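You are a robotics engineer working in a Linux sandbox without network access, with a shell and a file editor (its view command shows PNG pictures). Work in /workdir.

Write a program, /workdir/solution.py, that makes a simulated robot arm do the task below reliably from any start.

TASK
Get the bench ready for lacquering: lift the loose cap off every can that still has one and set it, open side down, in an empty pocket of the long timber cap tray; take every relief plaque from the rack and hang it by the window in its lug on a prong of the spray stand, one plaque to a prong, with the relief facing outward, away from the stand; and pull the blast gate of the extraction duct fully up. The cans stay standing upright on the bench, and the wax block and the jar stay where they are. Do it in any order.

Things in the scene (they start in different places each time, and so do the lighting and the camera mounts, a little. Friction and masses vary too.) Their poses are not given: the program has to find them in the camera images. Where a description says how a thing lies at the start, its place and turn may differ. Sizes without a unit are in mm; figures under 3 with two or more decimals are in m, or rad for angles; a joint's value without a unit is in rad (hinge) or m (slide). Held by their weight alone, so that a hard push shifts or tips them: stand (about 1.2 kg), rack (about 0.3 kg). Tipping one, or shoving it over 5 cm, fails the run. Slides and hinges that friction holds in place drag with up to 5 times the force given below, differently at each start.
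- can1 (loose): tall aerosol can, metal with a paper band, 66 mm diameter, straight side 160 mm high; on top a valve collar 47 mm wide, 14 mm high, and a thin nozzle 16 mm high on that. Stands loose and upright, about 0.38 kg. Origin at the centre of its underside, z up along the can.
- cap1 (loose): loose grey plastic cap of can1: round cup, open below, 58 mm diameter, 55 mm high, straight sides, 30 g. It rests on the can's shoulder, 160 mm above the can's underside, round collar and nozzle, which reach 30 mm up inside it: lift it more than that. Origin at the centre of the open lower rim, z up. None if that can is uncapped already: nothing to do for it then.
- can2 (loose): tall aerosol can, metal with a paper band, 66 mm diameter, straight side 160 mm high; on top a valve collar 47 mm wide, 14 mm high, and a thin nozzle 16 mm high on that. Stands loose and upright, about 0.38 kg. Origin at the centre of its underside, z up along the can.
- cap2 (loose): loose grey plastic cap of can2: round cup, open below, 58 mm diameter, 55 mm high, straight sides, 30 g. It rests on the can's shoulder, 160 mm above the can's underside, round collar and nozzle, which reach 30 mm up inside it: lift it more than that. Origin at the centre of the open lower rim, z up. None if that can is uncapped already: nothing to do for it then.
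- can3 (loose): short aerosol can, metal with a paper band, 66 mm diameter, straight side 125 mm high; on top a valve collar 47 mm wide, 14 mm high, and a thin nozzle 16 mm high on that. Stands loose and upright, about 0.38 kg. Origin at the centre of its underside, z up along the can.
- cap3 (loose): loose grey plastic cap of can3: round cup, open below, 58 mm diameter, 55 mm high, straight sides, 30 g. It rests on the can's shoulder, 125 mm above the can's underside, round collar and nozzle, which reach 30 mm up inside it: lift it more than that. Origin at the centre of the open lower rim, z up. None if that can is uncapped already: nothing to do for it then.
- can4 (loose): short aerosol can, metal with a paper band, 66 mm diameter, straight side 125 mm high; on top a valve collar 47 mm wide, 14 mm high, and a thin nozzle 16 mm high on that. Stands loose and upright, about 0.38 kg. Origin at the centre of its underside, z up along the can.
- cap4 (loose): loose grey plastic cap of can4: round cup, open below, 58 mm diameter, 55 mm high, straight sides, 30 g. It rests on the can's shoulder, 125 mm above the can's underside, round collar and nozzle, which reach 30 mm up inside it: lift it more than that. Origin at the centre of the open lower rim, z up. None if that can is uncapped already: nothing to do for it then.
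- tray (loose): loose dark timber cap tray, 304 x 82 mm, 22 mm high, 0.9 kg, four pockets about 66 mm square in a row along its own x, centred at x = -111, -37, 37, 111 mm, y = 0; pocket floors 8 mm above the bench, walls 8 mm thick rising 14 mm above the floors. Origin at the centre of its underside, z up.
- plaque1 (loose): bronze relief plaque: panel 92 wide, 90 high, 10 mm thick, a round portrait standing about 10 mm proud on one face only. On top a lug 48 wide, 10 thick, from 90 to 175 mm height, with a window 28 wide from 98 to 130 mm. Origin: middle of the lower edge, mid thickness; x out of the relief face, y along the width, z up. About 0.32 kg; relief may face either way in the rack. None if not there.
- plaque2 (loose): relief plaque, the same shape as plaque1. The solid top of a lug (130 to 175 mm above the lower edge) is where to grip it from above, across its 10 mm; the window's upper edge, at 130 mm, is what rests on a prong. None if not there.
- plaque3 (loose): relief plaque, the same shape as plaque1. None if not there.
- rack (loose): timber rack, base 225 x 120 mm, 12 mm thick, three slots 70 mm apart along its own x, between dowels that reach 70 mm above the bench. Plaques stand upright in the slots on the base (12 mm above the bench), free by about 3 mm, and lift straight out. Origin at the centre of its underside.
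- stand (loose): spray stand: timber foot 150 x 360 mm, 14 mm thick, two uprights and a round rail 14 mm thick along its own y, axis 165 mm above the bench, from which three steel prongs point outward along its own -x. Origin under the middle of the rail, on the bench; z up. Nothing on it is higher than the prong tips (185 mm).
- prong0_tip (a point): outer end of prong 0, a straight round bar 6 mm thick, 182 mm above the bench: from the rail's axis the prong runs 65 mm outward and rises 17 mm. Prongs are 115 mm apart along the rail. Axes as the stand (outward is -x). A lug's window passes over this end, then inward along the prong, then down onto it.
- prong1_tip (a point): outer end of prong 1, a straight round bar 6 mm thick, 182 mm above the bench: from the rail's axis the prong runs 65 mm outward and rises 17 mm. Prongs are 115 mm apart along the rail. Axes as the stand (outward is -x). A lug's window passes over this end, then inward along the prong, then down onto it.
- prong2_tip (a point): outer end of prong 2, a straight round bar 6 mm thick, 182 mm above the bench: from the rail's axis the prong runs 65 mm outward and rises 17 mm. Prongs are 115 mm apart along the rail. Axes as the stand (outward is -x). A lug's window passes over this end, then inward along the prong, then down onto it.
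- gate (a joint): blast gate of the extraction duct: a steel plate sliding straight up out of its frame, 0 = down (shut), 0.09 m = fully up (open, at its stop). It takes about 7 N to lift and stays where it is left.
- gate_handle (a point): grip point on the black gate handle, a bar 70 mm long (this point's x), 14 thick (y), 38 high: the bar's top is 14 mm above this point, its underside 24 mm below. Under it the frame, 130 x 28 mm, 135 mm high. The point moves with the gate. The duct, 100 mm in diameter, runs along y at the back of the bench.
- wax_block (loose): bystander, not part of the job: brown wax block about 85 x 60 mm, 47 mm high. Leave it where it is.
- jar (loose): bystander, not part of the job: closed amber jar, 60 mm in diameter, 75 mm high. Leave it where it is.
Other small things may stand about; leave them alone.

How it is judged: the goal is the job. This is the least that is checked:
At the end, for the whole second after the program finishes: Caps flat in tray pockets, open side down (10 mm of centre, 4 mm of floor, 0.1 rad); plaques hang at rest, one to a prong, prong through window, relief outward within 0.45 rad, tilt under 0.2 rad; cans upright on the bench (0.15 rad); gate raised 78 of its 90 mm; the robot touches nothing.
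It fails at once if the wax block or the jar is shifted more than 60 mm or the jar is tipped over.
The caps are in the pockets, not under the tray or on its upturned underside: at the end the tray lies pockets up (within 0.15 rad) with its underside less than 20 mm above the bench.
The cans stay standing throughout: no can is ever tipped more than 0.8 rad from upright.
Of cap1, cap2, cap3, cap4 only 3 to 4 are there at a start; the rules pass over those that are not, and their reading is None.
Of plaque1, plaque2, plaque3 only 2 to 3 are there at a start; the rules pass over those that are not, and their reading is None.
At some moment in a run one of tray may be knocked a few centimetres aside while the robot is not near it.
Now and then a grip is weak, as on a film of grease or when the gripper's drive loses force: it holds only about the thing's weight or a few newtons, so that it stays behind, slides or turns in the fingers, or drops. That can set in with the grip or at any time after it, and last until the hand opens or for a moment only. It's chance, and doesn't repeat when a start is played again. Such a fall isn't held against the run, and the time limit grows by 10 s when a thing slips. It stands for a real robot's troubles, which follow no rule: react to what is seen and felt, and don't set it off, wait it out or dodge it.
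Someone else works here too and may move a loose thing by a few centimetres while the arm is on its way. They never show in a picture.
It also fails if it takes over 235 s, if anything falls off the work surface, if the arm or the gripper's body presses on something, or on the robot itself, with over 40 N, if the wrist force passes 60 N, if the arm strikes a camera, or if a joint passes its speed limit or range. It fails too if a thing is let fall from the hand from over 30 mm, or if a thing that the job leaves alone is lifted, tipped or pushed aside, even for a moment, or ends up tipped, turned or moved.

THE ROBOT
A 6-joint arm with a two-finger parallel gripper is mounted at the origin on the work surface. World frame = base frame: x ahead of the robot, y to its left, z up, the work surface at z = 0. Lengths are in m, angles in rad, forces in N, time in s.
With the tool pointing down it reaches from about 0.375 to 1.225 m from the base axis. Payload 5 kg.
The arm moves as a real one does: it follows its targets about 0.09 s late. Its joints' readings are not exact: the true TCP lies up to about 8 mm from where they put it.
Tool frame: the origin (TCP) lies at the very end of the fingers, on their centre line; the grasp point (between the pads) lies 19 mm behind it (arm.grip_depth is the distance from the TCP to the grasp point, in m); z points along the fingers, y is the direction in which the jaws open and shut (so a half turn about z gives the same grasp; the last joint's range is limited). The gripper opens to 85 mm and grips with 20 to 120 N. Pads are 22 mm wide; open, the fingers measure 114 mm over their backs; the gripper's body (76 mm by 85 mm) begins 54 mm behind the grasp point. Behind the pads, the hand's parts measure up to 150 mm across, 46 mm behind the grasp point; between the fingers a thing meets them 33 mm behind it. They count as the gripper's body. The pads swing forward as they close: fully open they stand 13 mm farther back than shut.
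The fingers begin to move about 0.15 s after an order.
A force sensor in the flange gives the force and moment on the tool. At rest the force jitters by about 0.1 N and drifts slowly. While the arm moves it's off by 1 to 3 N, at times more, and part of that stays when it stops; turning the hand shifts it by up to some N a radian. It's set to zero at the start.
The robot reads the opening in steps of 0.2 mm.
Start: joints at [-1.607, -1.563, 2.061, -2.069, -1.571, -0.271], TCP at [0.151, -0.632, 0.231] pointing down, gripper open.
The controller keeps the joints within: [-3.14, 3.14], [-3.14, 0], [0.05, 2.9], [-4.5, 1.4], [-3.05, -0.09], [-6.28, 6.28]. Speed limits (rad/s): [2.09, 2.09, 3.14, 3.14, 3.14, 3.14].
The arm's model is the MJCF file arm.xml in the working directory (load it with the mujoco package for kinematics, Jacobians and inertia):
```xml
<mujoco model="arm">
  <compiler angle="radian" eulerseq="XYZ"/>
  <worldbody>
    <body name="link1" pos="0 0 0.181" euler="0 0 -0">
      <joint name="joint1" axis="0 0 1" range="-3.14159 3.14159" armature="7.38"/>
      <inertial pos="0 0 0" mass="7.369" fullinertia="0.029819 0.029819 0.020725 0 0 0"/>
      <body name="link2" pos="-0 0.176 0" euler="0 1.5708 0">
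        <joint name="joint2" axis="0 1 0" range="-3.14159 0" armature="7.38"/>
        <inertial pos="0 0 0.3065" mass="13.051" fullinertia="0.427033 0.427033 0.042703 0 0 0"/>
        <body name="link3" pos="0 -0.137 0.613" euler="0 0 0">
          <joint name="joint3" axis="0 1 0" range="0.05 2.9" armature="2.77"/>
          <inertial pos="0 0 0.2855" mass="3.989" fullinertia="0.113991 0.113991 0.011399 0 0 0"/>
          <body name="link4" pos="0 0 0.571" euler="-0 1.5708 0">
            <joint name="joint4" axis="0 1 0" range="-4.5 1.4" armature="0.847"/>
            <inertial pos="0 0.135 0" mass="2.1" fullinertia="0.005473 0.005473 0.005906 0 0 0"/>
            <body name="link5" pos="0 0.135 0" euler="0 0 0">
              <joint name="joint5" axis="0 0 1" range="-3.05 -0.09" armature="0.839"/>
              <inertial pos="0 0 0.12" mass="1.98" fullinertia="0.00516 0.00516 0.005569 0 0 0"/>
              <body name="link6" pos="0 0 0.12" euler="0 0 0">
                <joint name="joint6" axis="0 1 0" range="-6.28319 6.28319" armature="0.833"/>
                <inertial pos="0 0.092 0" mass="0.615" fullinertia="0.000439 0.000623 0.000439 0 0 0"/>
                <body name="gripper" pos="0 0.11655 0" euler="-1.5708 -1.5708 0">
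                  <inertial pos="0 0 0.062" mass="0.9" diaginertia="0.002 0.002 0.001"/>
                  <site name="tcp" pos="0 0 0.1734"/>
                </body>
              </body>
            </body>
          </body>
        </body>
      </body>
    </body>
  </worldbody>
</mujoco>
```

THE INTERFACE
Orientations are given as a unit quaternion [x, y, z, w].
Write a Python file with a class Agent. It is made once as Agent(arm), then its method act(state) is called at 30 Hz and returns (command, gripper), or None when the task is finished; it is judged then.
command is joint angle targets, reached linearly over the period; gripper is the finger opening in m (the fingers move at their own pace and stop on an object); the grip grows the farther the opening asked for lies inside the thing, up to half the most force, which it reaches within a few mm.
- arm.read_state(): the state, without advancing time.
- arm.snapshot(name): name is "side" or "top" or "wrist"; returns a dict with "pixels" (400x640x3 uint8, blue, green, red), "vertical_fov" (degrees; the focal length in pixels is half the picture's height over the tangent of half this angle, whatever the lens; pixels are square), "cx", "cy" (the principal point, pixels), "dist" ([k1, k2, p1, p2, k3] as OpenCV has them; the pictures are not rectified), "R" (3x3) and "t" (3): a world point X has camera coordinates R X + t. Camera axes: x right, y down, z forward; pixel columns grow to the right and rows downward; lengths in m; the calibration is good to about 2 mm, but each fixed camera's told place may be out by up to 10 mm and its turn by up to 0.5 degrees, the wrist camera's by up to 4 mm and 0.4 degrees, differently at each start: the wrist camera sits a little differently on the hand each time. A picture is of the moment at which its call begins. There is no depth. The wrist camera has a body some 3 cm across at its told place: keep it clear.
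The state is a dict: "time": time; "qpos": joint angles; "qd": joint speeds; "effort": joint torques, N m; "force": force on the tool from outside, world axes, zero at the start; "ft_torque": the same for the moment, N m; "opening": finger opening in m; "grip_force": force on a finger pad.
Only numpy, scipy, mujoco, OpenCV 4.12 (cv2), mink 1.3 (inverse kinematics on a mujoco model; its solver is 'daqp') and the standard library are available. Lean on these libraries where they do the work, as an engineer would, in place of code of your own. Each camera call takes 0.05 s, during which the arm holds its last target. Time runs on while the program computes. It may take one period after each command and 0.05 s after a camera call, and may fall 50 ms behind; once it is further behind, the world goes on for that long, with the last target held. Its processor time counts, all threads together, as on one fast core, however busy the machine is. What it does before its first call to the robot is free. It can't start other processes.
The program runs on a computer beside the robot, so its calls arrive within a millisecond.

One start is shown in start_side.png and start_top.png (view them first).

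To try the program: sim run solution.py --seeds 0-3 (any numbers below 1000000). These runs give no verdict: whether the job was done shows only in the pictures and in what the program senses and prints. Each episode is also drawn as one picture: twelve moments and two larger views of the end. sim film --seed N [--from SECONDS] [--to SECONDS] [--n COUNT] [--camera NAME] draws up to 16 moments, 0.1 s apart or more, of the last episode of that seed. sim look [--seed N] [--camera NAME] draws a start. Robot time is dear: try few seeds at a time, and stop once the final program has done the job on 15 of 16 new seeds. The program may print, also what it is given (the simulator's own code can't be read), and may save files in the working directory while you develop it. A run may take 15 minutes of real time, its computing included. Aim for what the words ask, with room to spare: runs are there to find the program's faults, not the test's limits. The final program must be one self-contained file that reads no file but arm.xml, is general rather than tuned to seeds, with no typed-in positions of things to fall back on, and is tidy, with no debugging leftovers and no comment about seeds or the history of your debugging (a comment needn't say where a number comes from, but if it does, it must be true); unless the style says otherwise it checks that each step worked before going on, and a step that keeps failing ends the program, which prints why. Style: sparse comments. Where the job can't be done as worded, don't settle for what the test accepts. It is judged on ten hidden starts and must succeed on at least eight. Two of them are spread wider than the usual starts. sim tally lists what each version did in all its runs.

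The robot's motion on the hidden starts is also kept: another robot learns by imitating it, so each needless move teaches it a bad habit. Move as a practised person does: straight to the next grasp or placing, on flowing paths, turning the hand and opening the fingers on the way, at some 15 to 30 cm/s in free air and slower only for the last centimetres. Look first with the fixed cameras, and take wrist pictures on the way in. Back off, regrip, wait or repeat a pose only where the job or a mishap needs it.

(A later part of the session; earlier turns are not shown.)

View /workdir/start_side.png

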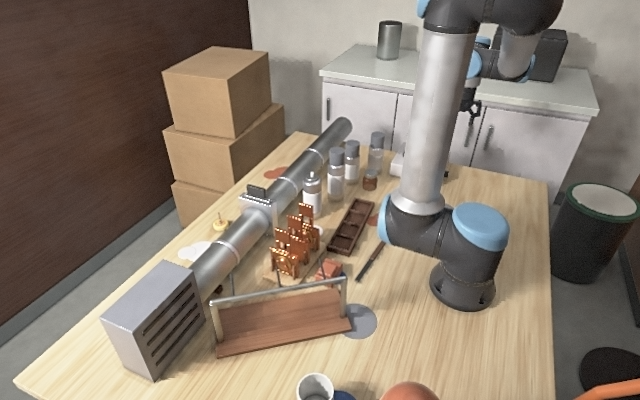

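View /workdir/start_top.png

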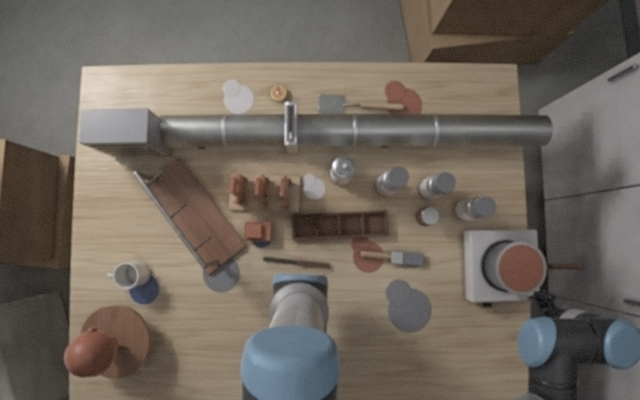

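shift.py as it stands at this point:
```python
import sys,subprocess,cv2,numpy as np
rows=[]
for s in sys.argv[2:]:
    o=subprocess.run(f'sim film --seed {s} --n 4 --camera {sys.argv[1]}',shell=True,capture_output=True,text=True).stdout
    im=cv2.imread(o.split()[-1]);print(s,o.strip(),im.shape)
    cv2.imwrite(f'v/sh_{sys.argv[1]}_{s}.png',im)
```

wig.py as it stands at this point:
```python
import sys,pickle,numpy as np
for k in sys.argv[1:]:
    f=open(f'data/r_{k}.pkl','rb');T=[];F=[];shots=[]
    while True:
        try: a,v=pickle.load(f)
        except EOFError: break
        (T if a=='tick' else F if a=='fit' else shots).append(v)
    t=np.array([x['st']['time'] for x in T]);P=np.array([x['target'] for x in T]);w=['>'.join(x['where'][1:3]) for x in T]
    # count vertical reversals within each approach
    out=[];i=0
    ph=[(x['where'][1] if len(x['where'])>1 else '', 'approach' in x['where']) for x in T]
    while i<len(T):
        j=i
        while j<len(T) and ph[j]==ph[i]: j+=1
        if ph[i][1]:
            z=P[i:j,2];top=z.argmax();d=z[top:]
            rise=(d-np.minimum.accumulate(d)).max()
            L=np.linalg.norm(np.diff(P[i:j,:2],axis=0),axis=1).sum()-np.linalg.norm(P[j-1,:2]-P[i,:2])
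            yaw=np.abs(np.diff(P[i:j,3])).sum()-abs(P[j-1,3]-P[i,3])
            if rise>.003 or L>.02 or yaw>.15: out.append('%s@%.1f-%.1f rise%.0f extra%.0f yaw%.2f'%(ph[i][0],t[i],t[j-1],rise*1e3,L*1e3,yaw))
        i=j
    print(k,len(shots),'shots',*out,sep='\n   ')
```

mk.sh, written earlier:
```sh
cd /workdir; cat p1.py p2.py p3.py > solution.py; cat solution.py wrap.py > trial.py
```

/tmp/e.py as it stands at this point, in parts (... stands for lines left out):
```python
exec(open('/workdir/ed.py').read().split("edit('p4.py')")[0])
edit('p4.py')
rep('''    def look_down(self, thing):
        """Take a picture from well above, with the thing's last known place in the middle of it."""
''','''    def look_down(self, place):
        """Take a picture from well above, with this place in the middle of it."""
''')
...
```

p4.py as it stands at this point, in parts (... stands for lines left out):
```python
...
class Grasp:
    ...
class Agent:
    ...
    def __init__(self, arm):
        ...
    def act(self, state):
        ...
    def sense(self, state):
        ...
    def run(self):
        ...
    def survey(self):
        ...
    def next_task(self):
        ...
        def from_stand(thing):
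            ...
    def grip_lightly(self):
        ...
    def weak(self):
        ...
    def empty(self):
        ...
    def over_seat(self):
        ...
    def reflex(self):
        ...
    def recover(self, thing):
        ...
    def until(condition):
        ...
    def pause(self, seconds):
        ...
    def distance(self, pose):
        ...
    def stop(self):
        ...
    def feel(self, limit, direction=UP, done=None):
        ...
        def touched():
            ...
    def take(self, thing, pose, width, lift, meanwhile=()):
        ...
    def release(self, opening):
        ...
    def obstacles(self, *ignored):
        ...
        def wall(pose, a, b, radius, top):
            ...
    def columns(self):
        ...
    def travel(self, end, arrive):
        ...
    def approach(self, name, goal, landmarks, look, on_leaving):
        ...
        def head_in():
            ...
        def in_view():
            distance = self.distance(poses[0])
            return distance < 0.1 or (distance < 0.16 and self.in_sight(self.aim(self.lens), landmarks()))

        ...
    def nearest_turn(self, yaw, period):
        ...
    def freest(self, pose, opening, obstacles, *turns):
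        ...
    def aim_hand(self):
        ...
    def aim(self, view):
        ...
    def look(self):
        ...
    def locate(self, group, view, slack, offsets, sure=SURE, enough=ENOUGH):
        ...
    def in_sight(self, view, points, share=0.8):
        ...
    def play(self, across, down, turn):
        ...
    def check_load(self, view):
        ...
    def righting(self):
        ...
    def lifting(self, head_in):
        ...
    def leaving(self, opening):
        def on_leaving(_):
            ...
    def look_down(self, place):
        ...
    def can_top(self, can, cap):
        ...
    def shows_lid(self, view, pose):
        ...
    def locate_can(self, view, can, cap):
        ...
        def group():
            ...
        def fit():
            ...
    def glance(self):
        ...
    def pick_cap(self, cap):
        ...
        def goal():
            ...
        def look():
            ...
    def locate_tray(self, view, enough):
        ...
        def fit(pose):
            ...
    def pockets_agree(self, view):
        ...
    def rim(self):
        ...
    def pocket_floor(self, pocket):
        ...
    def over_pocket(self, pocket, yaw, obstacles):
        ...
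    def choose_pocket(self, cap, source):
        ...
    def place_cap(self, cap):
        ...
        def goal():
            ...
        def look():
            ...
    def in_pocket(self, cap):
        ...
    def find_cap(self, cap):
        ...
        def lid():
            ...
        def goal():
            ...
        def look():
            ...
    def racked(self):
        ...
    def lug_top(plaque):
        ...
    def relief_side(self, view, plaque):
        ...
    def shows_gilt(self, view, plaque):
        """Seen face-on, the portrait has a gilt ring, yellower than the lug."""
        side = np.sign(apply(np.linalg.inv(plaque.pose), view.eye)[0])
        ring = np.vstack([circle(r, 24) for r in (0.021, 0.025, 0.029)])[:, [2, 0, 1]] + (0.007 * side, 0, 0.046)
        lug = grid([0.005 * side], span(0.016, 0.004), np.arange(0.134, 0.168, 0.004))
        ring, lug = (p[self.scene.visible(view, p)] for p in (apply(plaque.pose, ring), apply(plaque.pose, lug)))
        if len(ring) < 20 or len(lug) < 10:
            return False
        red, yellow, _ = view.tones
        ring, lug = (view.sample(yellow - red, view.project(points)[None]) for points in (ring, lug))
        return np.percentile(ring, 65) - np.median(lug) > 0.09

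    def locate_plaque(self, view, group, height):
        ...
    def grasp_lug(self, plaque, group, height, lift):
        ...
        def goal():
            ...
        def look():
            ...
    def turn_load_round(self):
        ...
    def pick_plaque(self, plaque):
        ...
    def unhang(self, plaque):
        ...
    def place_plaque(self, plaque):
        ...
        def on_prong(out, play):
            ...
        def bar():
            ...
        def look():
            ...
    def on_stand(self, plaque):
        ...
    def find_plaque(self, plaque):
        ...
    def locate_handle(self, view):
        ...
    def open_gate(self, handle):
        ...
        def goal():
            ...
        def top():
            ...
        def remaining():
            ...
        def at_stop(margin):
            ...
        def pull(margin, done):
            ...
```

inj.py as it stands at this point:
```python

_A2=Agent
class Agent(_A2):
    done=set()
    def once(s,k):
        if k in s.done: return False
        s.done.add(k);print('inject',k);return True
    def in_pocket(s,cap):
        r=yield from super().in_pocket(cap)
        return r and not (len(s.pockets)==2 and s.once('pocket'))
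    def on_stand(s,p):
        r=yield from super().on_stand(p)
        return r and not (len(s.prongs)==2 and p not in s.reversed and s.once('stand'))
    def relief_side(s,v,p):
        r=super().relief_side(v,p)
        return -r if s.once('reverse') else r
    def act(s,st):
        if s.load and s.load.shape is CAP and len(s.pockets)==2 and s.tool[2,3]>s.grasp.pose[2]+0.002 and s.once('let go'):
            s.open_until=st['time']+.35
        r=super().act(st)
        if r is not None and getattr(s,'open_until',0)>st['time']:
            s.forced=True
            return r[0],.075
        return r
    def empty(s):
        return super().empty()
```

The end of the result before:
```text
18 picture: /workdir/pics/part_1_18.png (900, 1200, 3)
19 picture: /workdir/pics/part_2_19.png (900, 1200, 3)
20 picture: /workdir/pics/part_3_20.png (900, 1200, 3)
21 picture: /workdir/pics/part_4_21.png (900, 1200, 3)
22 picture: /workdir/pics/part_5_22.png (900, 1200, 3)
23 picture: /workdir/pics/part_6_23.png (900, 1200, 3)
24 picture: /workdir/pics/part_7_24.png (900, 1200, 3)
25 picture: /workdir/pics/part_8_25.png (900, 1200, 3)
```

```bash
cd /workdir && cat > shift2.py <<'EOF'
import sys,cv2,numpy as np
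T=[]
for s in sys.argv[1:]:
    im=cv2.imread(f'v/sh_top_{s}.png');g=cv2.cvtColor(im,cv2.COLOR_BGR2GRAY)
    a,b=g[:450,:600],g[450:,600:]
    t=cv2.resize(np.dstack([b,b,a])[130:360,80:530],None,fx=2,fy=2,interpolation=cv2.INTER_CUBIC);cv2.putText(t,s,(10,40),0,1.2,(0,255,255),2);T.append(t)
cv2.imwrite('v/a.png',np.vstack([np.hstack(T[i:i+2]) for i in range(0,len(T),2)]))
EOF
python shift2.py 18 19 20 21 22 23 24 25
```

View /workdir/v/a.png

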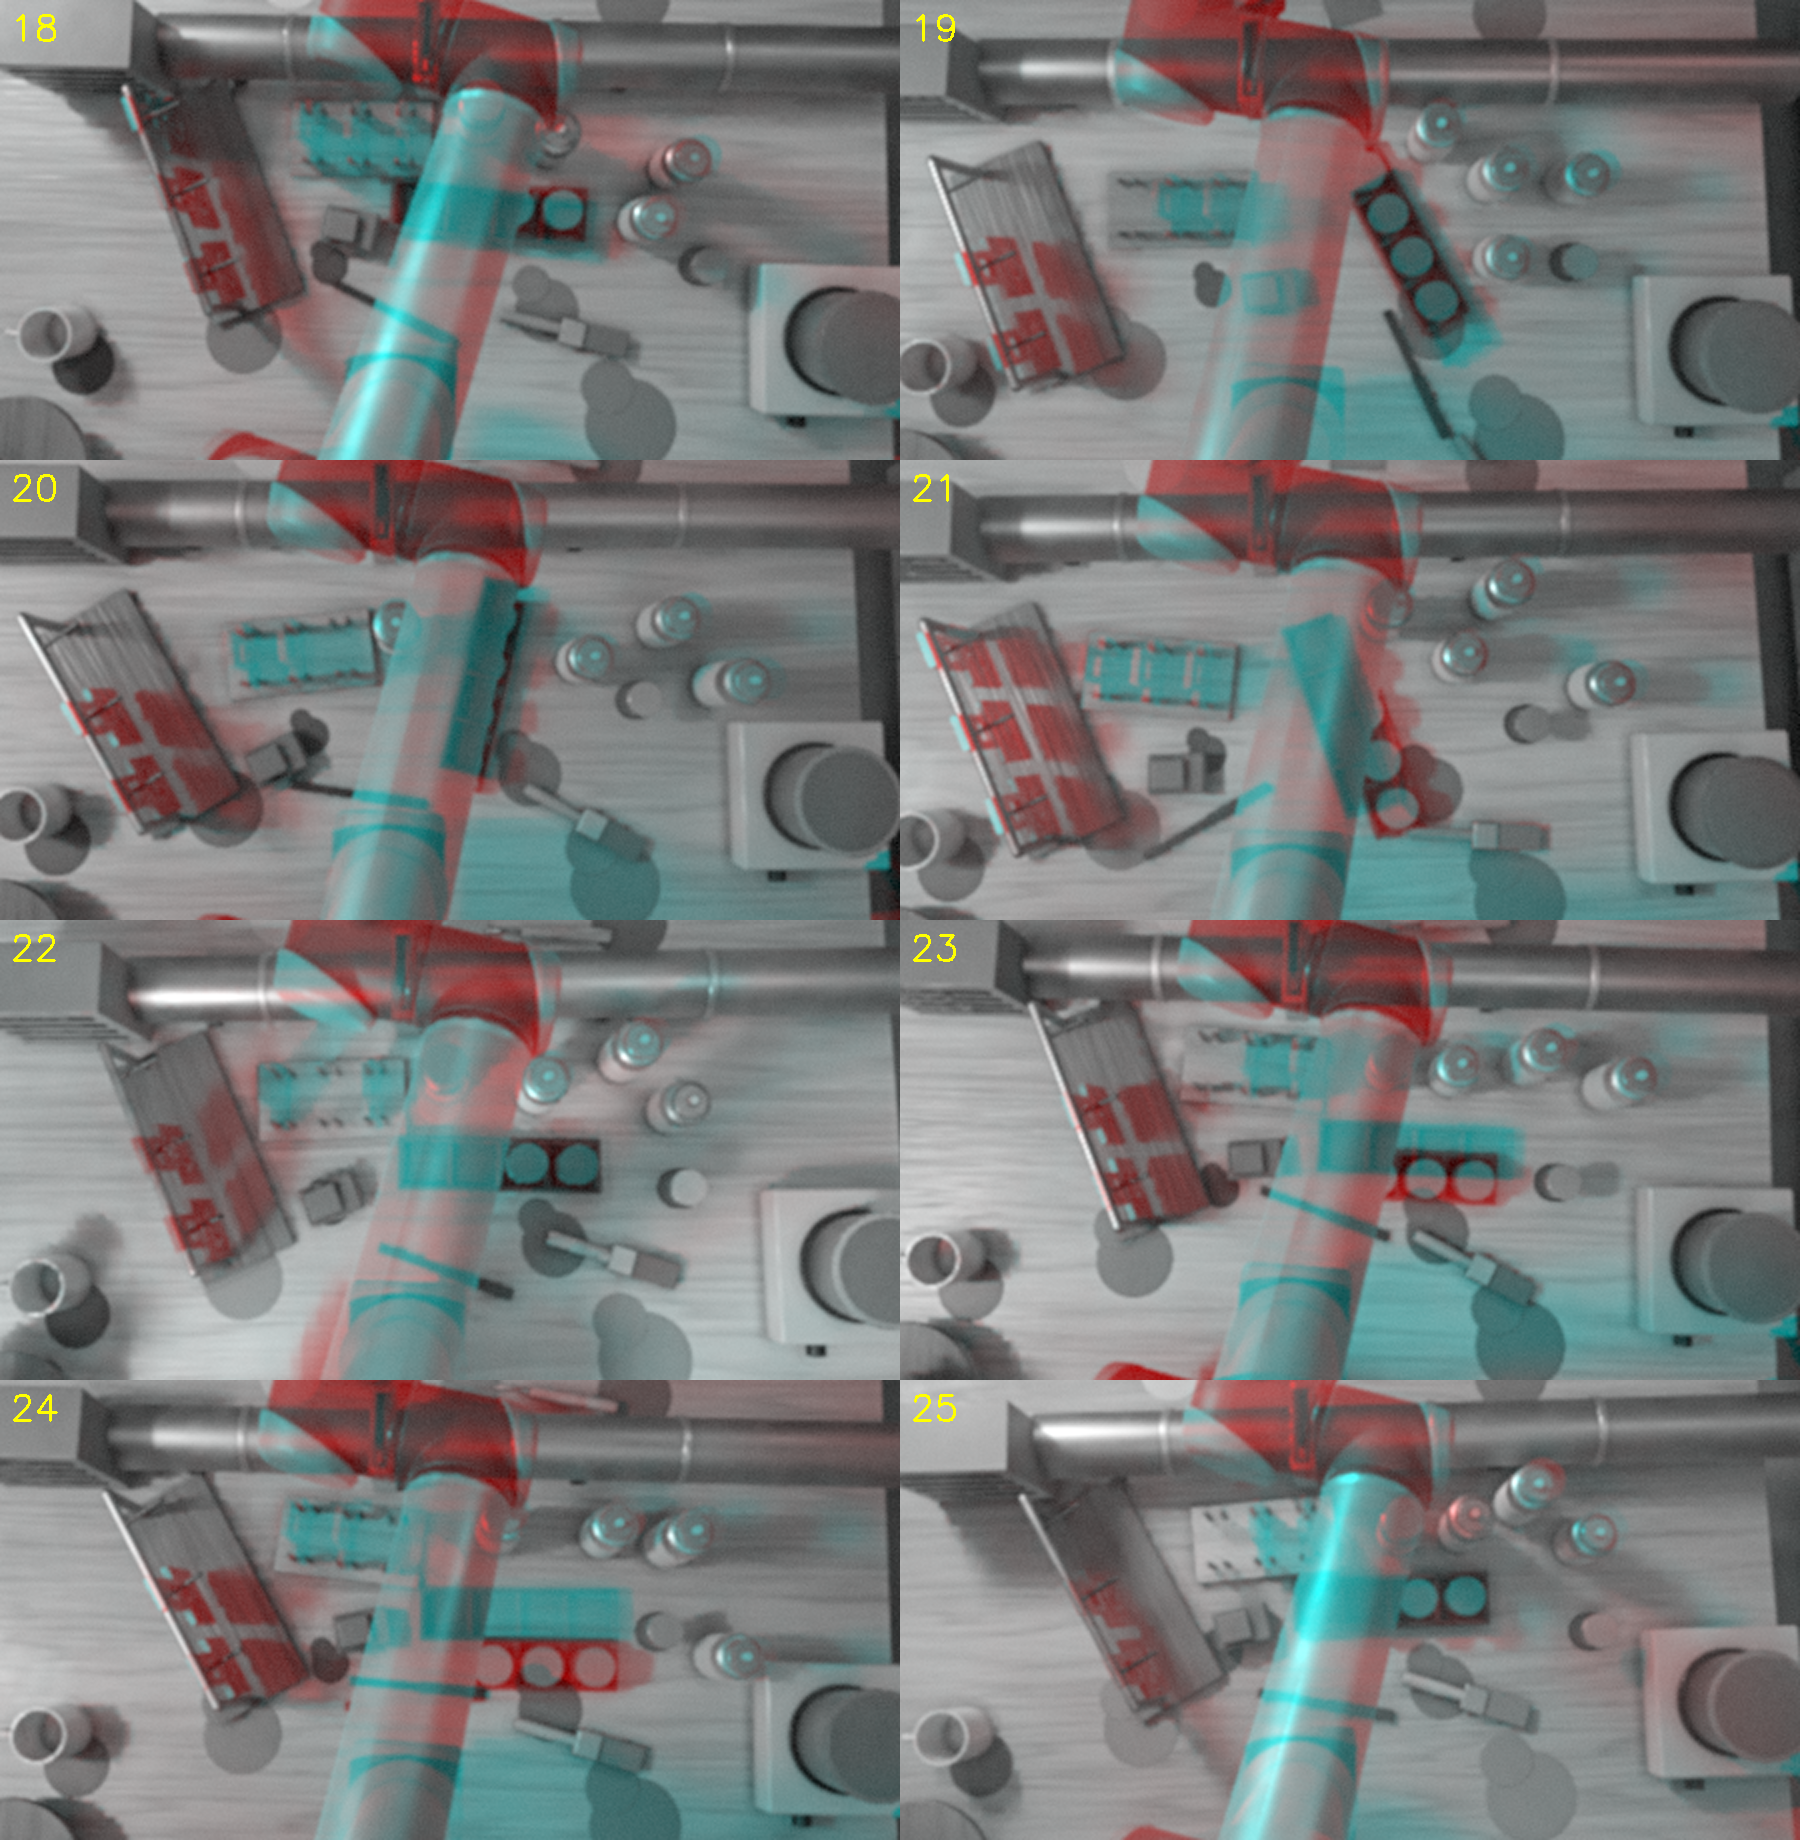

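```bash
cd /workdir && sim film --seed 24 --from 37.2 --to 38.1 --n 4 --camera top; python shift.py side 18 19 20 21 22 23 24 25 >/dev/null; sed -i 's/sh_top/sh_side/; s/\[130:360,80:530\]/[150:380,150:450]/; s/fx=2,fy=2/fx=2,fy=2/' shift2.py; python shift2.py 18 19 20 21 22 23 24 25; ls -t pics | head -12
```

```text
picture: /workdir/pics/part_9_24.png
part_17_25.png
part_16_24.png
part_15_23.png
part_14_22.png
part_13_21.png
part_12_20.png
part_11_19.png
part_10_18.png
part_9_24.png
part_8_25.png
part_7_24.png
part_6_23.png
```

View /workdir/pics/part_9_24.png

View /workdir/v/a.png

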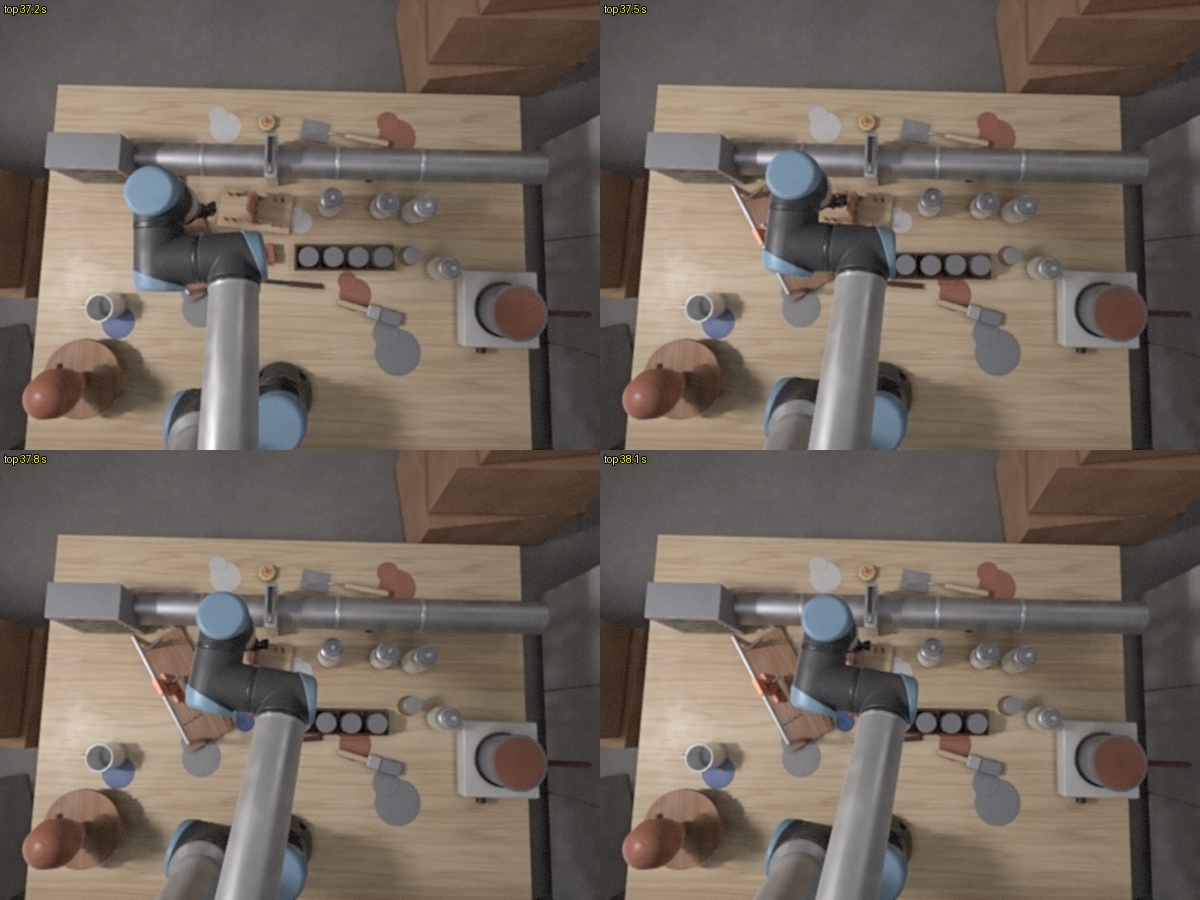

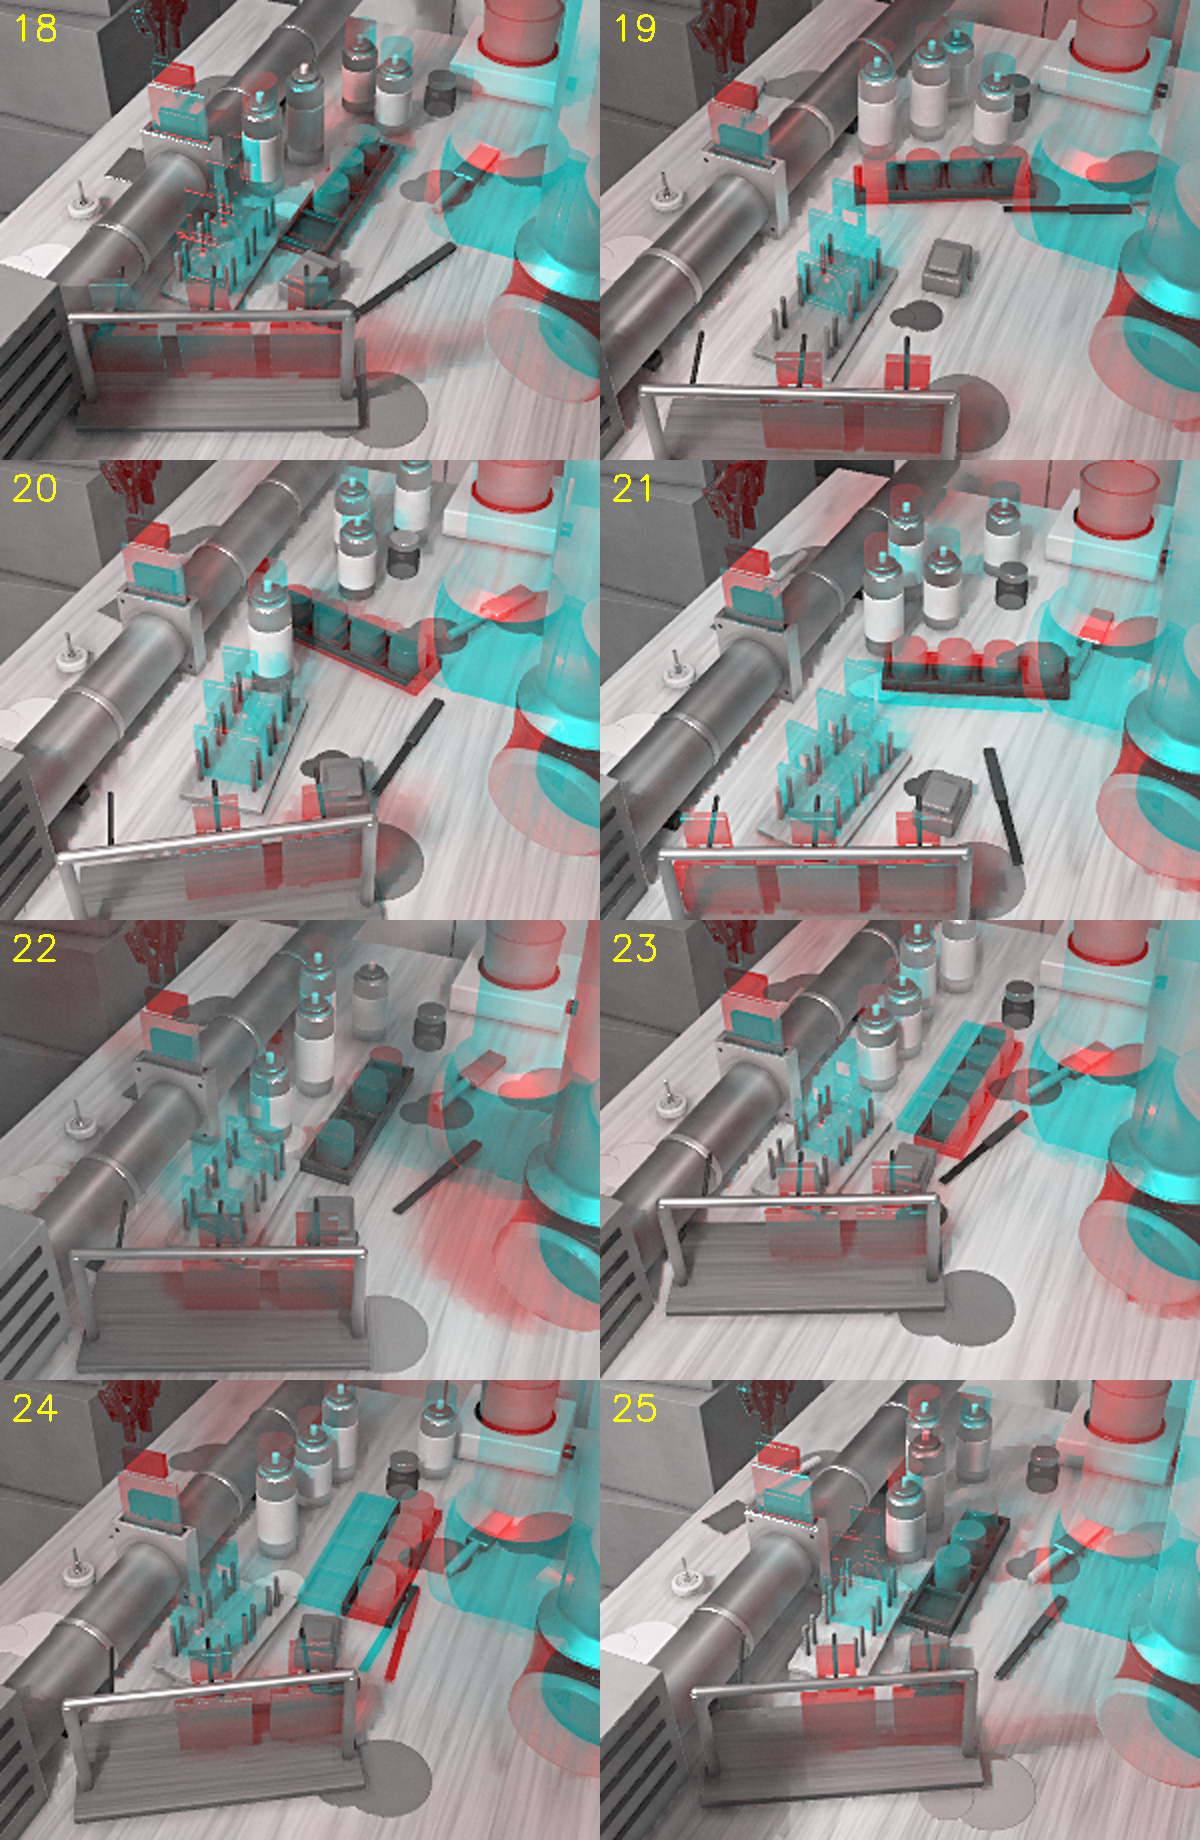

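```bash
cd /workdir && python shift.py side 8 9 10 11 12 14 >/dev/null; python shift2.py 8 9 10 11 12 14; python show.py 013a f 5 8.2; python show.py a75a f 5.8 9.6; python show.py 8171 f 23 26; python show.py 766f f 0 4.5
```

View /workdir/v/a.png

```text
5 t=5.17 [ 530. -476.  182.] -1.34
     held CAP [ -0.5   0.2 -17.3] tilt [-0.003  0.   ] q0.54
6 t=5.48 [ 530. -475.  191.] -1.34
     held CAP [ -0.1   0.  -17.3] tilt [-0.006  0.   ] q0.57
     held CAP [  0.7   0.3 -16.2] tilt [-0.013  0.   ] q0.71
7 t=6.50 [ 438. -322.  193.] -1.34
     held CAP [  0.    0.4 -17.3] tilt [-0.006  0.   ] q0.58
     held CAP [  0.5   0.3 -17.2] tilt [-0.019  0.   ] q0.72
     TRAY 11 [ 434.2 -181.3    4.9] 1.533 q0.43 d [0.2 1.  0. ] 
     TRAY 11 [ 433.4 -191.9    5. ] 1.537 q0.18 d [-0.3 -1.5  0. ] 
     TRAY 11 [ 433.6 -172.9    5. ] 1.541 q0.37 d [-0.6  1.4  0. ] 
     TRAY 11 [ 436.  -159.1    5. ] 1.527 q0.71 d [-6.7  1.9  0. ] 
     TRAY 11 [ 442.1 -167.5    4.9] 1.478 q0.34 d [ 0.1  1.5 -0. ] 
     TRAY 11 [ 440.3 -152.9    4.9] 1.499 q0.49 d [-3.2  0.2  0. ] 
     TRAY 11 [ 442.  -238.7    5. ] 1.390 q0.27 d [1.3 0.7 0. ] 
     TRAY 11 [ 440.5 -246.7    4.9] 1.387 q0.27 d [1.2 0.6 0. ] 
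     TRAY 11 [ 442.8 -231.2    4.9] 1.391 q0.21 d [0.8 0.3 0. ] 
8 t=7.75 [ 431. -271.  105.] -0.69
     held CAP [  0.3   0.3 -17.4] tilt [-0.006  0.   ] q0.66
     TRAY 11 [ 432.3 -159.1    4.7] 1.549 q0.63 d [-1.7 -0.1 -0.3] 
     TRAY 11 [ 432.1 -168.4    4.8] 1.549 q0.46 d [-1.6 -1.5 -0.2] 
     TRAY 11 [ 432.5 -150.9    4.7] 1.548 q0.51 d [-1.9  0.1 -0.2] 
6 t=6.07 [ 524. -433.  156.] -1.73
     held CAP [ -1.5  -0.1 -18. ] tilt [-0.001  0.001] q0.49
     held CAP [ -0.5   0.1 -16.6] tilt [-0.021  0.001] q0.62
7 t=8.45 [ 364. -214.  111.] -1.73
     held CAP [ -1.3   0.1 -17.9] tilt [-0.001  0.001] q0.45
     held CAP [ -0.3   0.2 -16.3] tilt [-0.02   0.001] q0.73
     TRAY 11 [ 405.8 -190.6    4. ] 0.500 q0.23 d [-0.1 -0.8 -0.3] 
     TRAY 11 [ 398.8 -194.4    4. ] 0.500 q0.24 d [-0.1 -0.8 -0.3] 
     TRAY 11 [ 413.  -186.7    4. ] 0.500 q0.19 d [-0.  -0.7 -0.3] 
     TRAY 11 [ 442.2 -170.9    3.9] 0.500 q0.54 d [ 1.   0.1 -0.3] 
     TRAY 11 [ 435.  -174.7    4. ] 0.501 q0.48 d [ 0.9 -0.  -0.3] 
     TRAY 11 [ 449.3 -167.     4. ] 0.500 q0.51 d [ 1.1  0.1 -0.3] 
     TRAY 11 [ 377.3 -206.2    3.8] 0.498 q0.38 d [ 1.3 -0.3 -0.5] 
     TRAY 11 [ 370.2 -210.1    3.9] 0.499 q0.33 d [ 1.2 -0.4 -0.4] 
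     TRAY 11 [ 384.3 -202.3    4. ] 0.497 q0.29 d [ 1.2 -0.1 -0.3] 
8 t=9.37 [ 404. -192.  102.] -2.22
     held CAP [ -0.1   0.2 -16.4] tilt [-0.017  0.001] q0.67
     TRAY 11 [ 443.6 -171.5    4.3] 0.481 q0.61 d [-0.4 -1.6  0. ] 
     TRAY 11 [ 436.5 -175.2    4.4] 0.481 q0.61 d [-0.5 -1.5  0.1] 
     TRAY 11 [ 451.1 -167.5    4.3] 0.482 q0.38 d [ 0.1 -1.5  0. ] 
24 t=23.60 [ 439. -109.   76.] -1.86
     CAP 5 [ 439.5 -110.7   10.9] 0.000 q0.76 d [ 0.1 -0.9 -0.5] 
25 t=24.28 [484. -32. 201.] -2.48
     PLAQUE 8 [530.9  51.   15.4] 1.748 q0.39 d [0.9 1.  0. ] 
     PLAQUE 8 [539.1  61.2  15.4] 1.956 q0.51 d [-0.9  0.3 -0. ] 
     PLAQUE 8 [528.8  62.8  15.8] 1.848 q0.34 d [-0.1  0.3  0. ] [ 0.03 -0.09]
     PLAQUE 8 [541.   55.8  14.4] 1.941 q0.36 d [-0.6 -0.4  0. ] [-0.03  0.08]
     PLAQUE 8 [541.2  64.6  15.7] 1.942 q0.45 d [0.1 0.7 0. ] [ 0.01 -0.04]
     PLAQUE 8 [542.1  62.6  14.8] 1.952 q0.62 d [ 0.1  1.6 -0.1] [-0.01  0.04]
26 t=24.87 [535.  56. 230.] -2.83
     PLAQUE 8 [542.6  61.9  15.5] 1.955 q0.31 d [ 0.4 -0.7  0.1] [-0.01  0.04]
     PLAQUE 8 [544.3  47.5  15.8] 1.721 q0.51 d [-0.4 -1.1 -0.1] 
     PLAQUE 8 [541.5  61.2  15.6] 1.747 q0.38 d [-0.4 -0.  -0. ] [ 0.02 -0.08]
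     PLAQUE 8 [546.7  35.9  16.7] 1.742 q0.39 d [-0.9 -0.1 -0. ] [-0.02  0.09]
     PLAQUE 8 [542.9  55.1  15.6] 1.718 q0.43 d [-0.4  0.2 -0.1] [ 0.01 -0.04]
     PLAQUE 8 [545.6  41.2  16.2] 1.729 q0.42 d [-0.5 -1.   0. ] [-0.01  0.05]
27 t=25.62 [543.  54. 213.] -2.93
     PLAQUE 8 [544.4  47.7  15.3] 1.642 q0.62 d [ 0.1  0.2 -0.1] [-0.    0.01]
3 t=3.57 [ 390. -481.  259.] -1.14
     CAN 0 [ 525.9 -396.4  125.1] 0.000 q0.17 d [ 0.9 -1.4  0.1] 
     CAN 0 [ 527.1 -407.2  128. ] 0.000 q0.58 d [-1.9 -0.2  1. ] 
     CAN 0 [ 559.  -371.7  127.5] 0.000 q0.19 d [ 2.  -0.7  0.5] 
     CAN 0 [ 518.2 -423.6  161.7] 0.000 q0.25 d [ 1.2 -0.6 -0.3] 
     CAN 0 [ 531.9 -400.7  163.1] 0.000 q0.23 d [-1.1 -1.7  1.1] 
4 t=4.28 [ 523. -409.  233.] -1.33
     CAN 0 [ 524.7 -407.8  127.9] 0.000 q0.73 d [-2.4 -0.6 -0.1]
```

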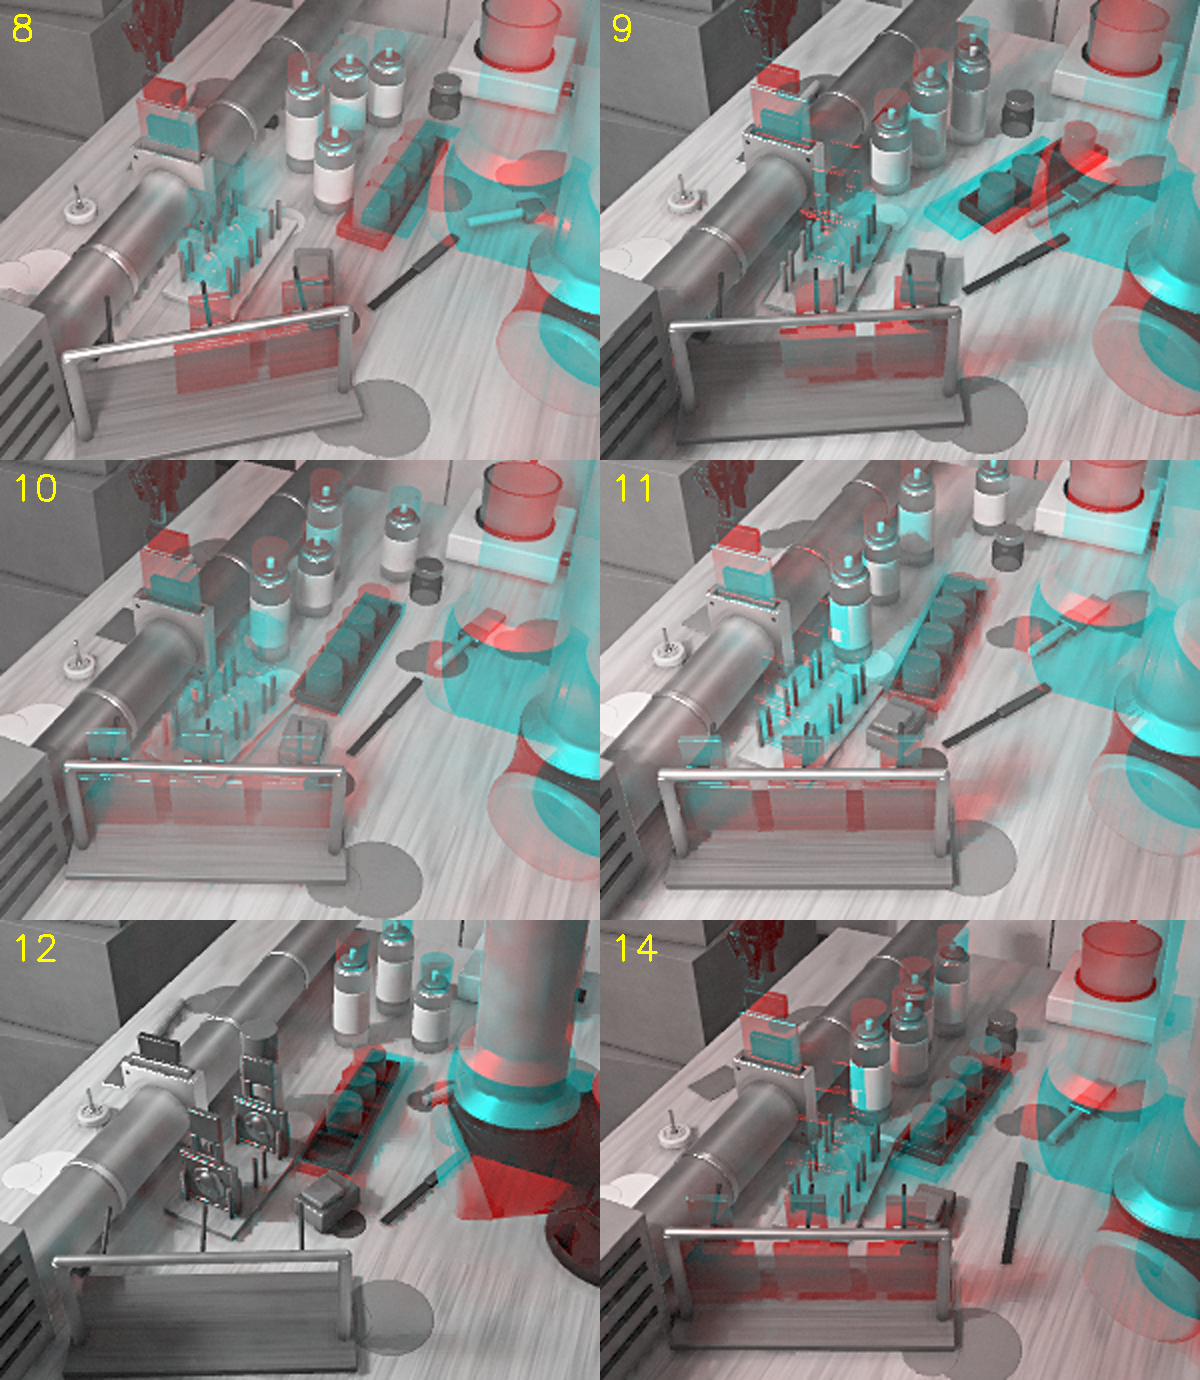

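```bash
cd /workdir && python show.py 8171 i 24 28; python show.py 8171 f 26 38
```

View /workdir/v/a.png

```text
28 t=26.77 [544.  49. 160.] -3.07
     held PLAQUE [  -0.6    0.9 -145.2] tilt [-0.    -0.004] q0.73
29 t=27.25 [544.  49. 195.] -3.07
     held PLAQUE [  -0.8    1.  -145.3] tilt [ 0.    -0.005] q0.80
30 t=27.73 [521. 102. 240.] -2.91
     held PLAQUE [  -0.7    0.9 -145.3] tilt [ 0.002 -0.005] q0.79
     RAIL 13 [430.6 289.4   3.5] 2.088 q0.42 d [ 0.6 -1.1  0.1] 
     RAIL 13 [441.3 293.8   3.3] 2.061 q0.79 d [-0.2 -0.6 -0.1] 
31 t=28.18 [489. 184. 231.] -2.66
     held PLAQUE [  -0.8    1.1 -145.2] tilt [-0.001 -0.005] q0.73
     RAIL 13 [441.3 294.2   3.7] 2.063 q0.82 d [0.  0.5 0.3] 
32 t=30.80 [450. 275. 231.] -2.65
     PLAQUE 8 [453.1 274.1  46.1] -1.080 q0.68 d [ 2.7 -3.   0. ] 
33 t=31.45 [499. 129. 252.] -2.88
     PLAQUE 9 [550.5 -21.9  15.5] 1.644 q0.82 d [-0.4 -1.3  0.1] [-0.01  0.  ]
34 t=32.13 [548. -15. 239.] -3.07
     PLAQUE 9 [549.5 -21.8  15.3] 1.639 q0.78 d [-0.9  0.  -0.1] [-0.01  0.01]
35 t=33.45 [549. -21. 160.] -3.07
     held PLAQUE [  -0.6    0.5 -145.2] tilt [ 0.001 -0.001] q0.77
36 t=33.93 [548. -21. 195.] -3.07
     held PLAQUE [  -0.8    0.6 -145.3] tilt [ 0.    -0.001] q0.78
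37 t=34.82 [502.  27. 242.] -2.03
     held PLAQUE [  -0.8    0.4 -145.2] tilt [-0.001  0.   ] q0.76
     RAIL 13 [442.  291.8   3.4] 2.066 q0.60 d [ 0.6 -2.5 -0. ] 
     RAIL 13 [442.3 291.4   3.4] 2.063 q0.61 d [ 0.4  0.3 -0. ] 
38 t=36.37 [402. 131. 231.] 0.45
     held PLAQUE [  -0.5    0.5 -145.4] tilt [ 0.004 -0.004] q0.75
     RAIL 13 [440.5 293.3   3.9] 2.076 q0.52 d [-1.8  1.8  0.5] 
     RAIL 13 [439.7 295.5   3.7] 2.069 q0.77 d [-0.2 -0.3  0.3]
```

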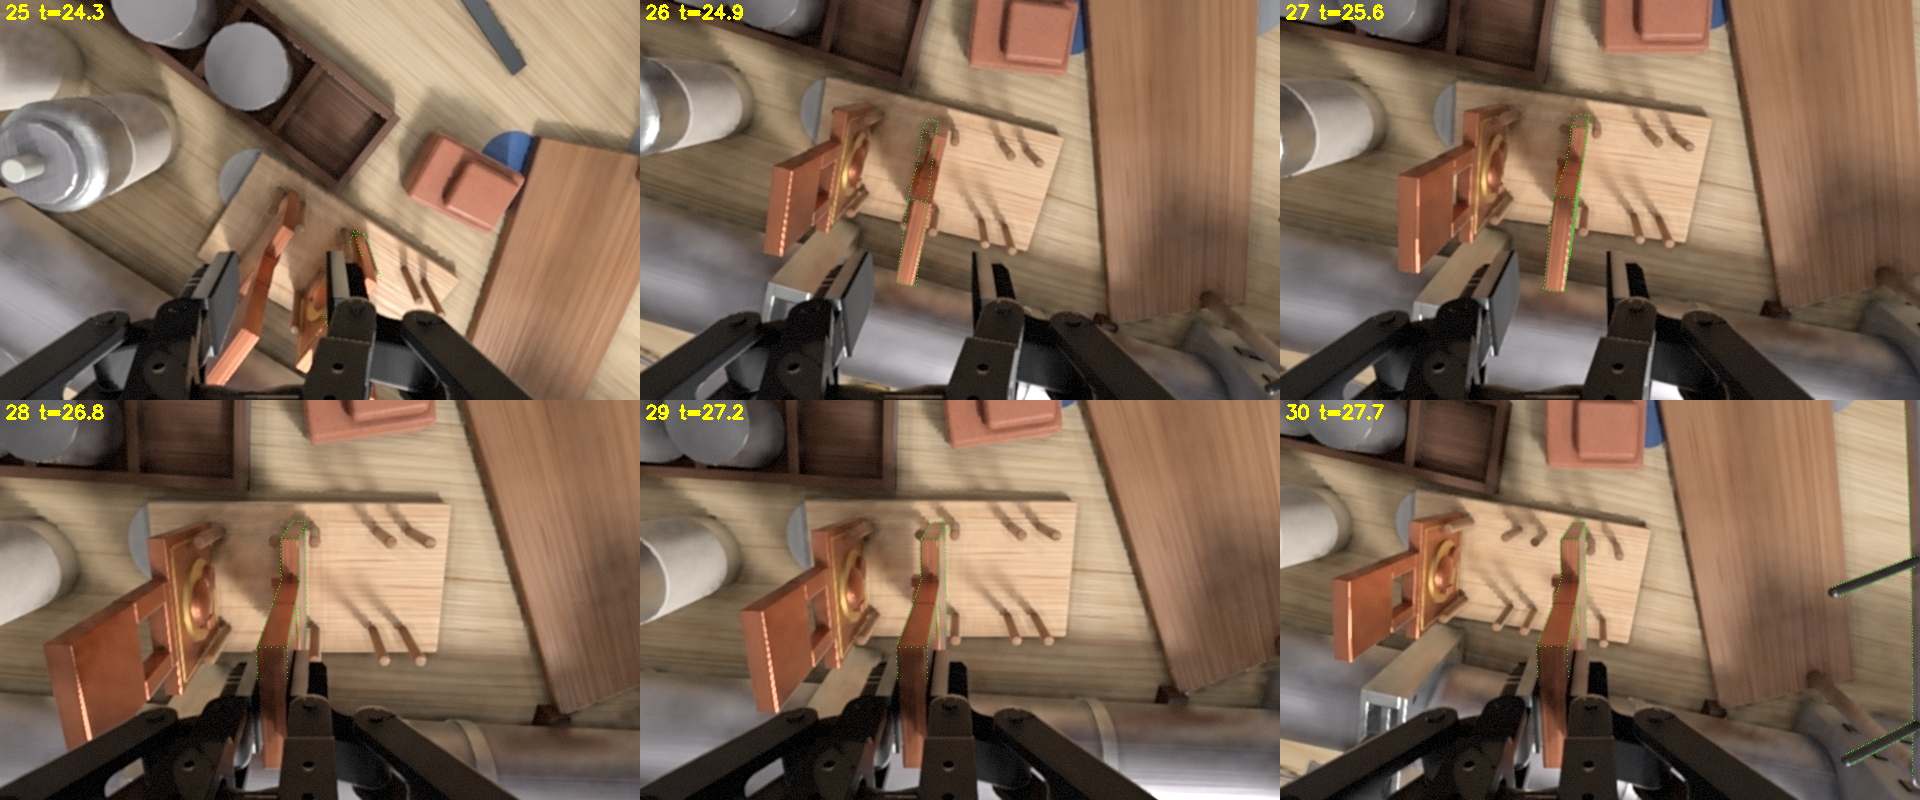

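```bash
cd /workdir && cat > /tmp/e.py <<'EOF'
exec(open('/workdir/ed.py').read())
edit('p4.py')
rep("""            return distance < 0.1 or (distance < 0.16 and self.in_sight(self.aim(self.lens), landmarks()))
""","""            if distance < 0.1:
                return self.load or self.in_sight(self.aim(self.lens), landmarks(), 0.6)
            return distance < 0.16 and self.in_sight(self.aim(self.lens), landmarks())
""")
rep('''        """Seen face-on, the portrait has a gilt ring, yellower than the lug."""
        side = np.sign(apply(np.linalg.inv(plaque.pose), view.eye)[0])
''','''        """Whether the face taken for the back shows the portrait's gilt ring, yellower than the lug."""
''')
rep("(0.007 * side, 0, 0.046)","(-0.007, 0, 0.046)")
rep("grid([0.005 * side], span","grid([-0.005], span")
save()
EOF
tail -3 ed.py; python /tmp/e.py && sh mk.sh && cat > inj.py <<'EOF'

_A2=Agent
class Agent(_A2):
    done=set()
    def once(s,k):
        if k in s.done: return False
        s.done.add(k);print('inject',k);return True
    def on_stand(s,p):
        r=yield from super().on_stand(p)
        return r and not (len(s.prongs)==2 and s.once('stand'))
    def act(s,st):
        if s.load and s.load.shape is HANDLE and s.tool[2,3]>s.grasp.pose[2]+0.03 and s.once('let go'):
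            s.open_until=st['time']+.35
        r=super().act(st)
        if r is not None and getattr(s,'open_until',0)>st['time']: return r[0],.02
        return r
EOF
cat trial.py inj.py > trial2.py; sim run trial2.py --seeds 25; python wig.py 8171; python show.py 8171 f 23 27;python show.py 8171 f 38 60
```

```text
    assert s.count(a)==1,(s.count(a),a); s=s.replace(a,b)
def cut(a,b,new):
    global s
seed 25: ran (48.82 s, 1.85 s of it while the program computed)
  peaks (forces smoothed over 0.04 s; joint_speed as a share of its limit): {'wrist_N': 19.79, 'joint_speed': 0.69}
  printed:
    log 8171
     37.88 inject stand
     37.88 Trying to open the gate: the last thing is not where it was put
     42.35 inject let go
     42.55 Trying to open the gate: it slipped from the fingers
     47.52 Done
seed 25 drawn, picture: /workdir/pics/film_93_25.png
1 run
8171
   46
   shots
24 t=23.95 [526.  42. 230.] -2.97
     PLAQUE 8 [530.7  48.7  15.5] 1.678 q0.53 d [ 0.7 -1.3 -0. ] 
     PLAQUE 8 [544.3  50.1  15.4] 1.670 q0.79 d [-1.   0.7 -0.1] 
25 t=24.30 [535.  50. 209.] -3.01
     PLAQUE 8 [544.6  48.3  15.4] 1.642 q0.67 d [ 0.3 -1.8 -0.2] [-0.    0.01]
26 t=25.42 [545.  50. 161.] -3.07
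     held PLAQUE [  -0.1    0.9 -145.2] tilt [ 0.001 -0.004] q0.75
27 t=25.90 [544.  50. 195.] -3.07
     held PLAQUE [  -0.2    1.  -145.3] tilt [ 0.002 -0.005] q0.82
28 t=26.38 [522. 102. 241.] -2.91
     held PLAQUE [  -0.2    1.  -145.3] tilt [ 0.002 -0.004] q0.80
     RAIL 13 [430.8 289.6   3.5] 2.088 q0.43 d [ 0.8 -0.9 -0. ] 
     RAIL 13 [441.5 293.4   3.8] 2.061 q0.69 d [-0.  -0.9  0.3] 
29 t=26.83 [490. 184. 231.] -2.66
     held PLAQUE [  -0.3    1.1 -145.3] tilt [ 0.002 -0.005] q0.74
     RAIL 13 [441.4 294.2   3.8] 2.063 q0.84 d [-0.1  0.8  0.3] 
38 t=38.55 [417. 177. 328.] 0.41
     PLAQUE 9 [349.6 224.5  45.6] -1.081 q0.44 d [ 3.5 -2.1 -0. ] [-0.    0.01]
     PLAQUE 9 [345.  232.1  45.6] -1.121 q0.40 d [-0.5  0.2  0. ] 
     PLAQUE 9 [350.3 222.2  45.6] -1.077 q0.65 d [-1.4  1.7 -0.3] [-0.04  0.07]
39 t=38.70 [417. 177. 330.] 0.41
     PLAQUE 9 [349.4 219.1  45.8] -1.077 q0.72 d [ 0.9 -2.2  0.2] [-0.04  0.06]
40 t=39.82 [585.  48. 275.] 0.10
     FRAME 15 [675.3 -19.5   0.3] 0.002 q0.54 d [0.3 0.5 0.3] 
     FRAME 15 [690.6 -19.1   3. ] 0.001 q0.88 d [ 0.6 -0.1  0. ] 
     HANDLE 16 [689.7 -20.2 175.4] 0.001 q0.68 d [ 0.1 -0.1  0.3] 
41 t=40.43 [686. -18. 226.] 0.00
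     FRAME 15 [689.9 -19.1   2.7] -0.002 q0.75 d [-0.8  0.  -0.3] 
     HANDLE 16 [690.1 -19.2 180.6] -0.002 q0.68 d [ 0.2 -0.1 -0.2] 
42 t=42.92 [691. -20. 208.] -0.00
     FRAME 15 [689.8 -19.1   3. ] -0.004 q0.66 d [-0.1 -0.   0.3] 
     HANDLE 16 [688.7 -19.3 226.4] -0.004 q0.45 d [-0.  -0.2 -0.7] 
43 t=43.30 [690. -19. 227.] -0.00
     FRAME 15 [689.8 -19.3   3.7] -0.000 q0.72 d [-0.  -0.2  0.7] 
     HANDLE 16 [689.6 -19.3 227.2] -0.000 q0.46 d [-0.1 -0.  -0.5] 
44 t=43.65 [690. -19. 236.] -0.00
     FRAME 15 [690.  -19.4   4. ] 0.003 q0.73 d [ 0.3 -0.1  0.3] 
     HANDLE 16 [688.9 -19.2 226.6] 0.003 q0.61 d [-0.1  0.2  0.6] 
45 t=47.43 [688. -19. 292.] 0.00
     FRAME 15 [690.3 -19.    3.9] 0.002 q0.75 d [ 0.3  0.4 -0.1] 
     HANDLE 16 [689.2 -19.2 270.1] 0.002 q0.63 d [-0.1 -0.2  0.2]
```

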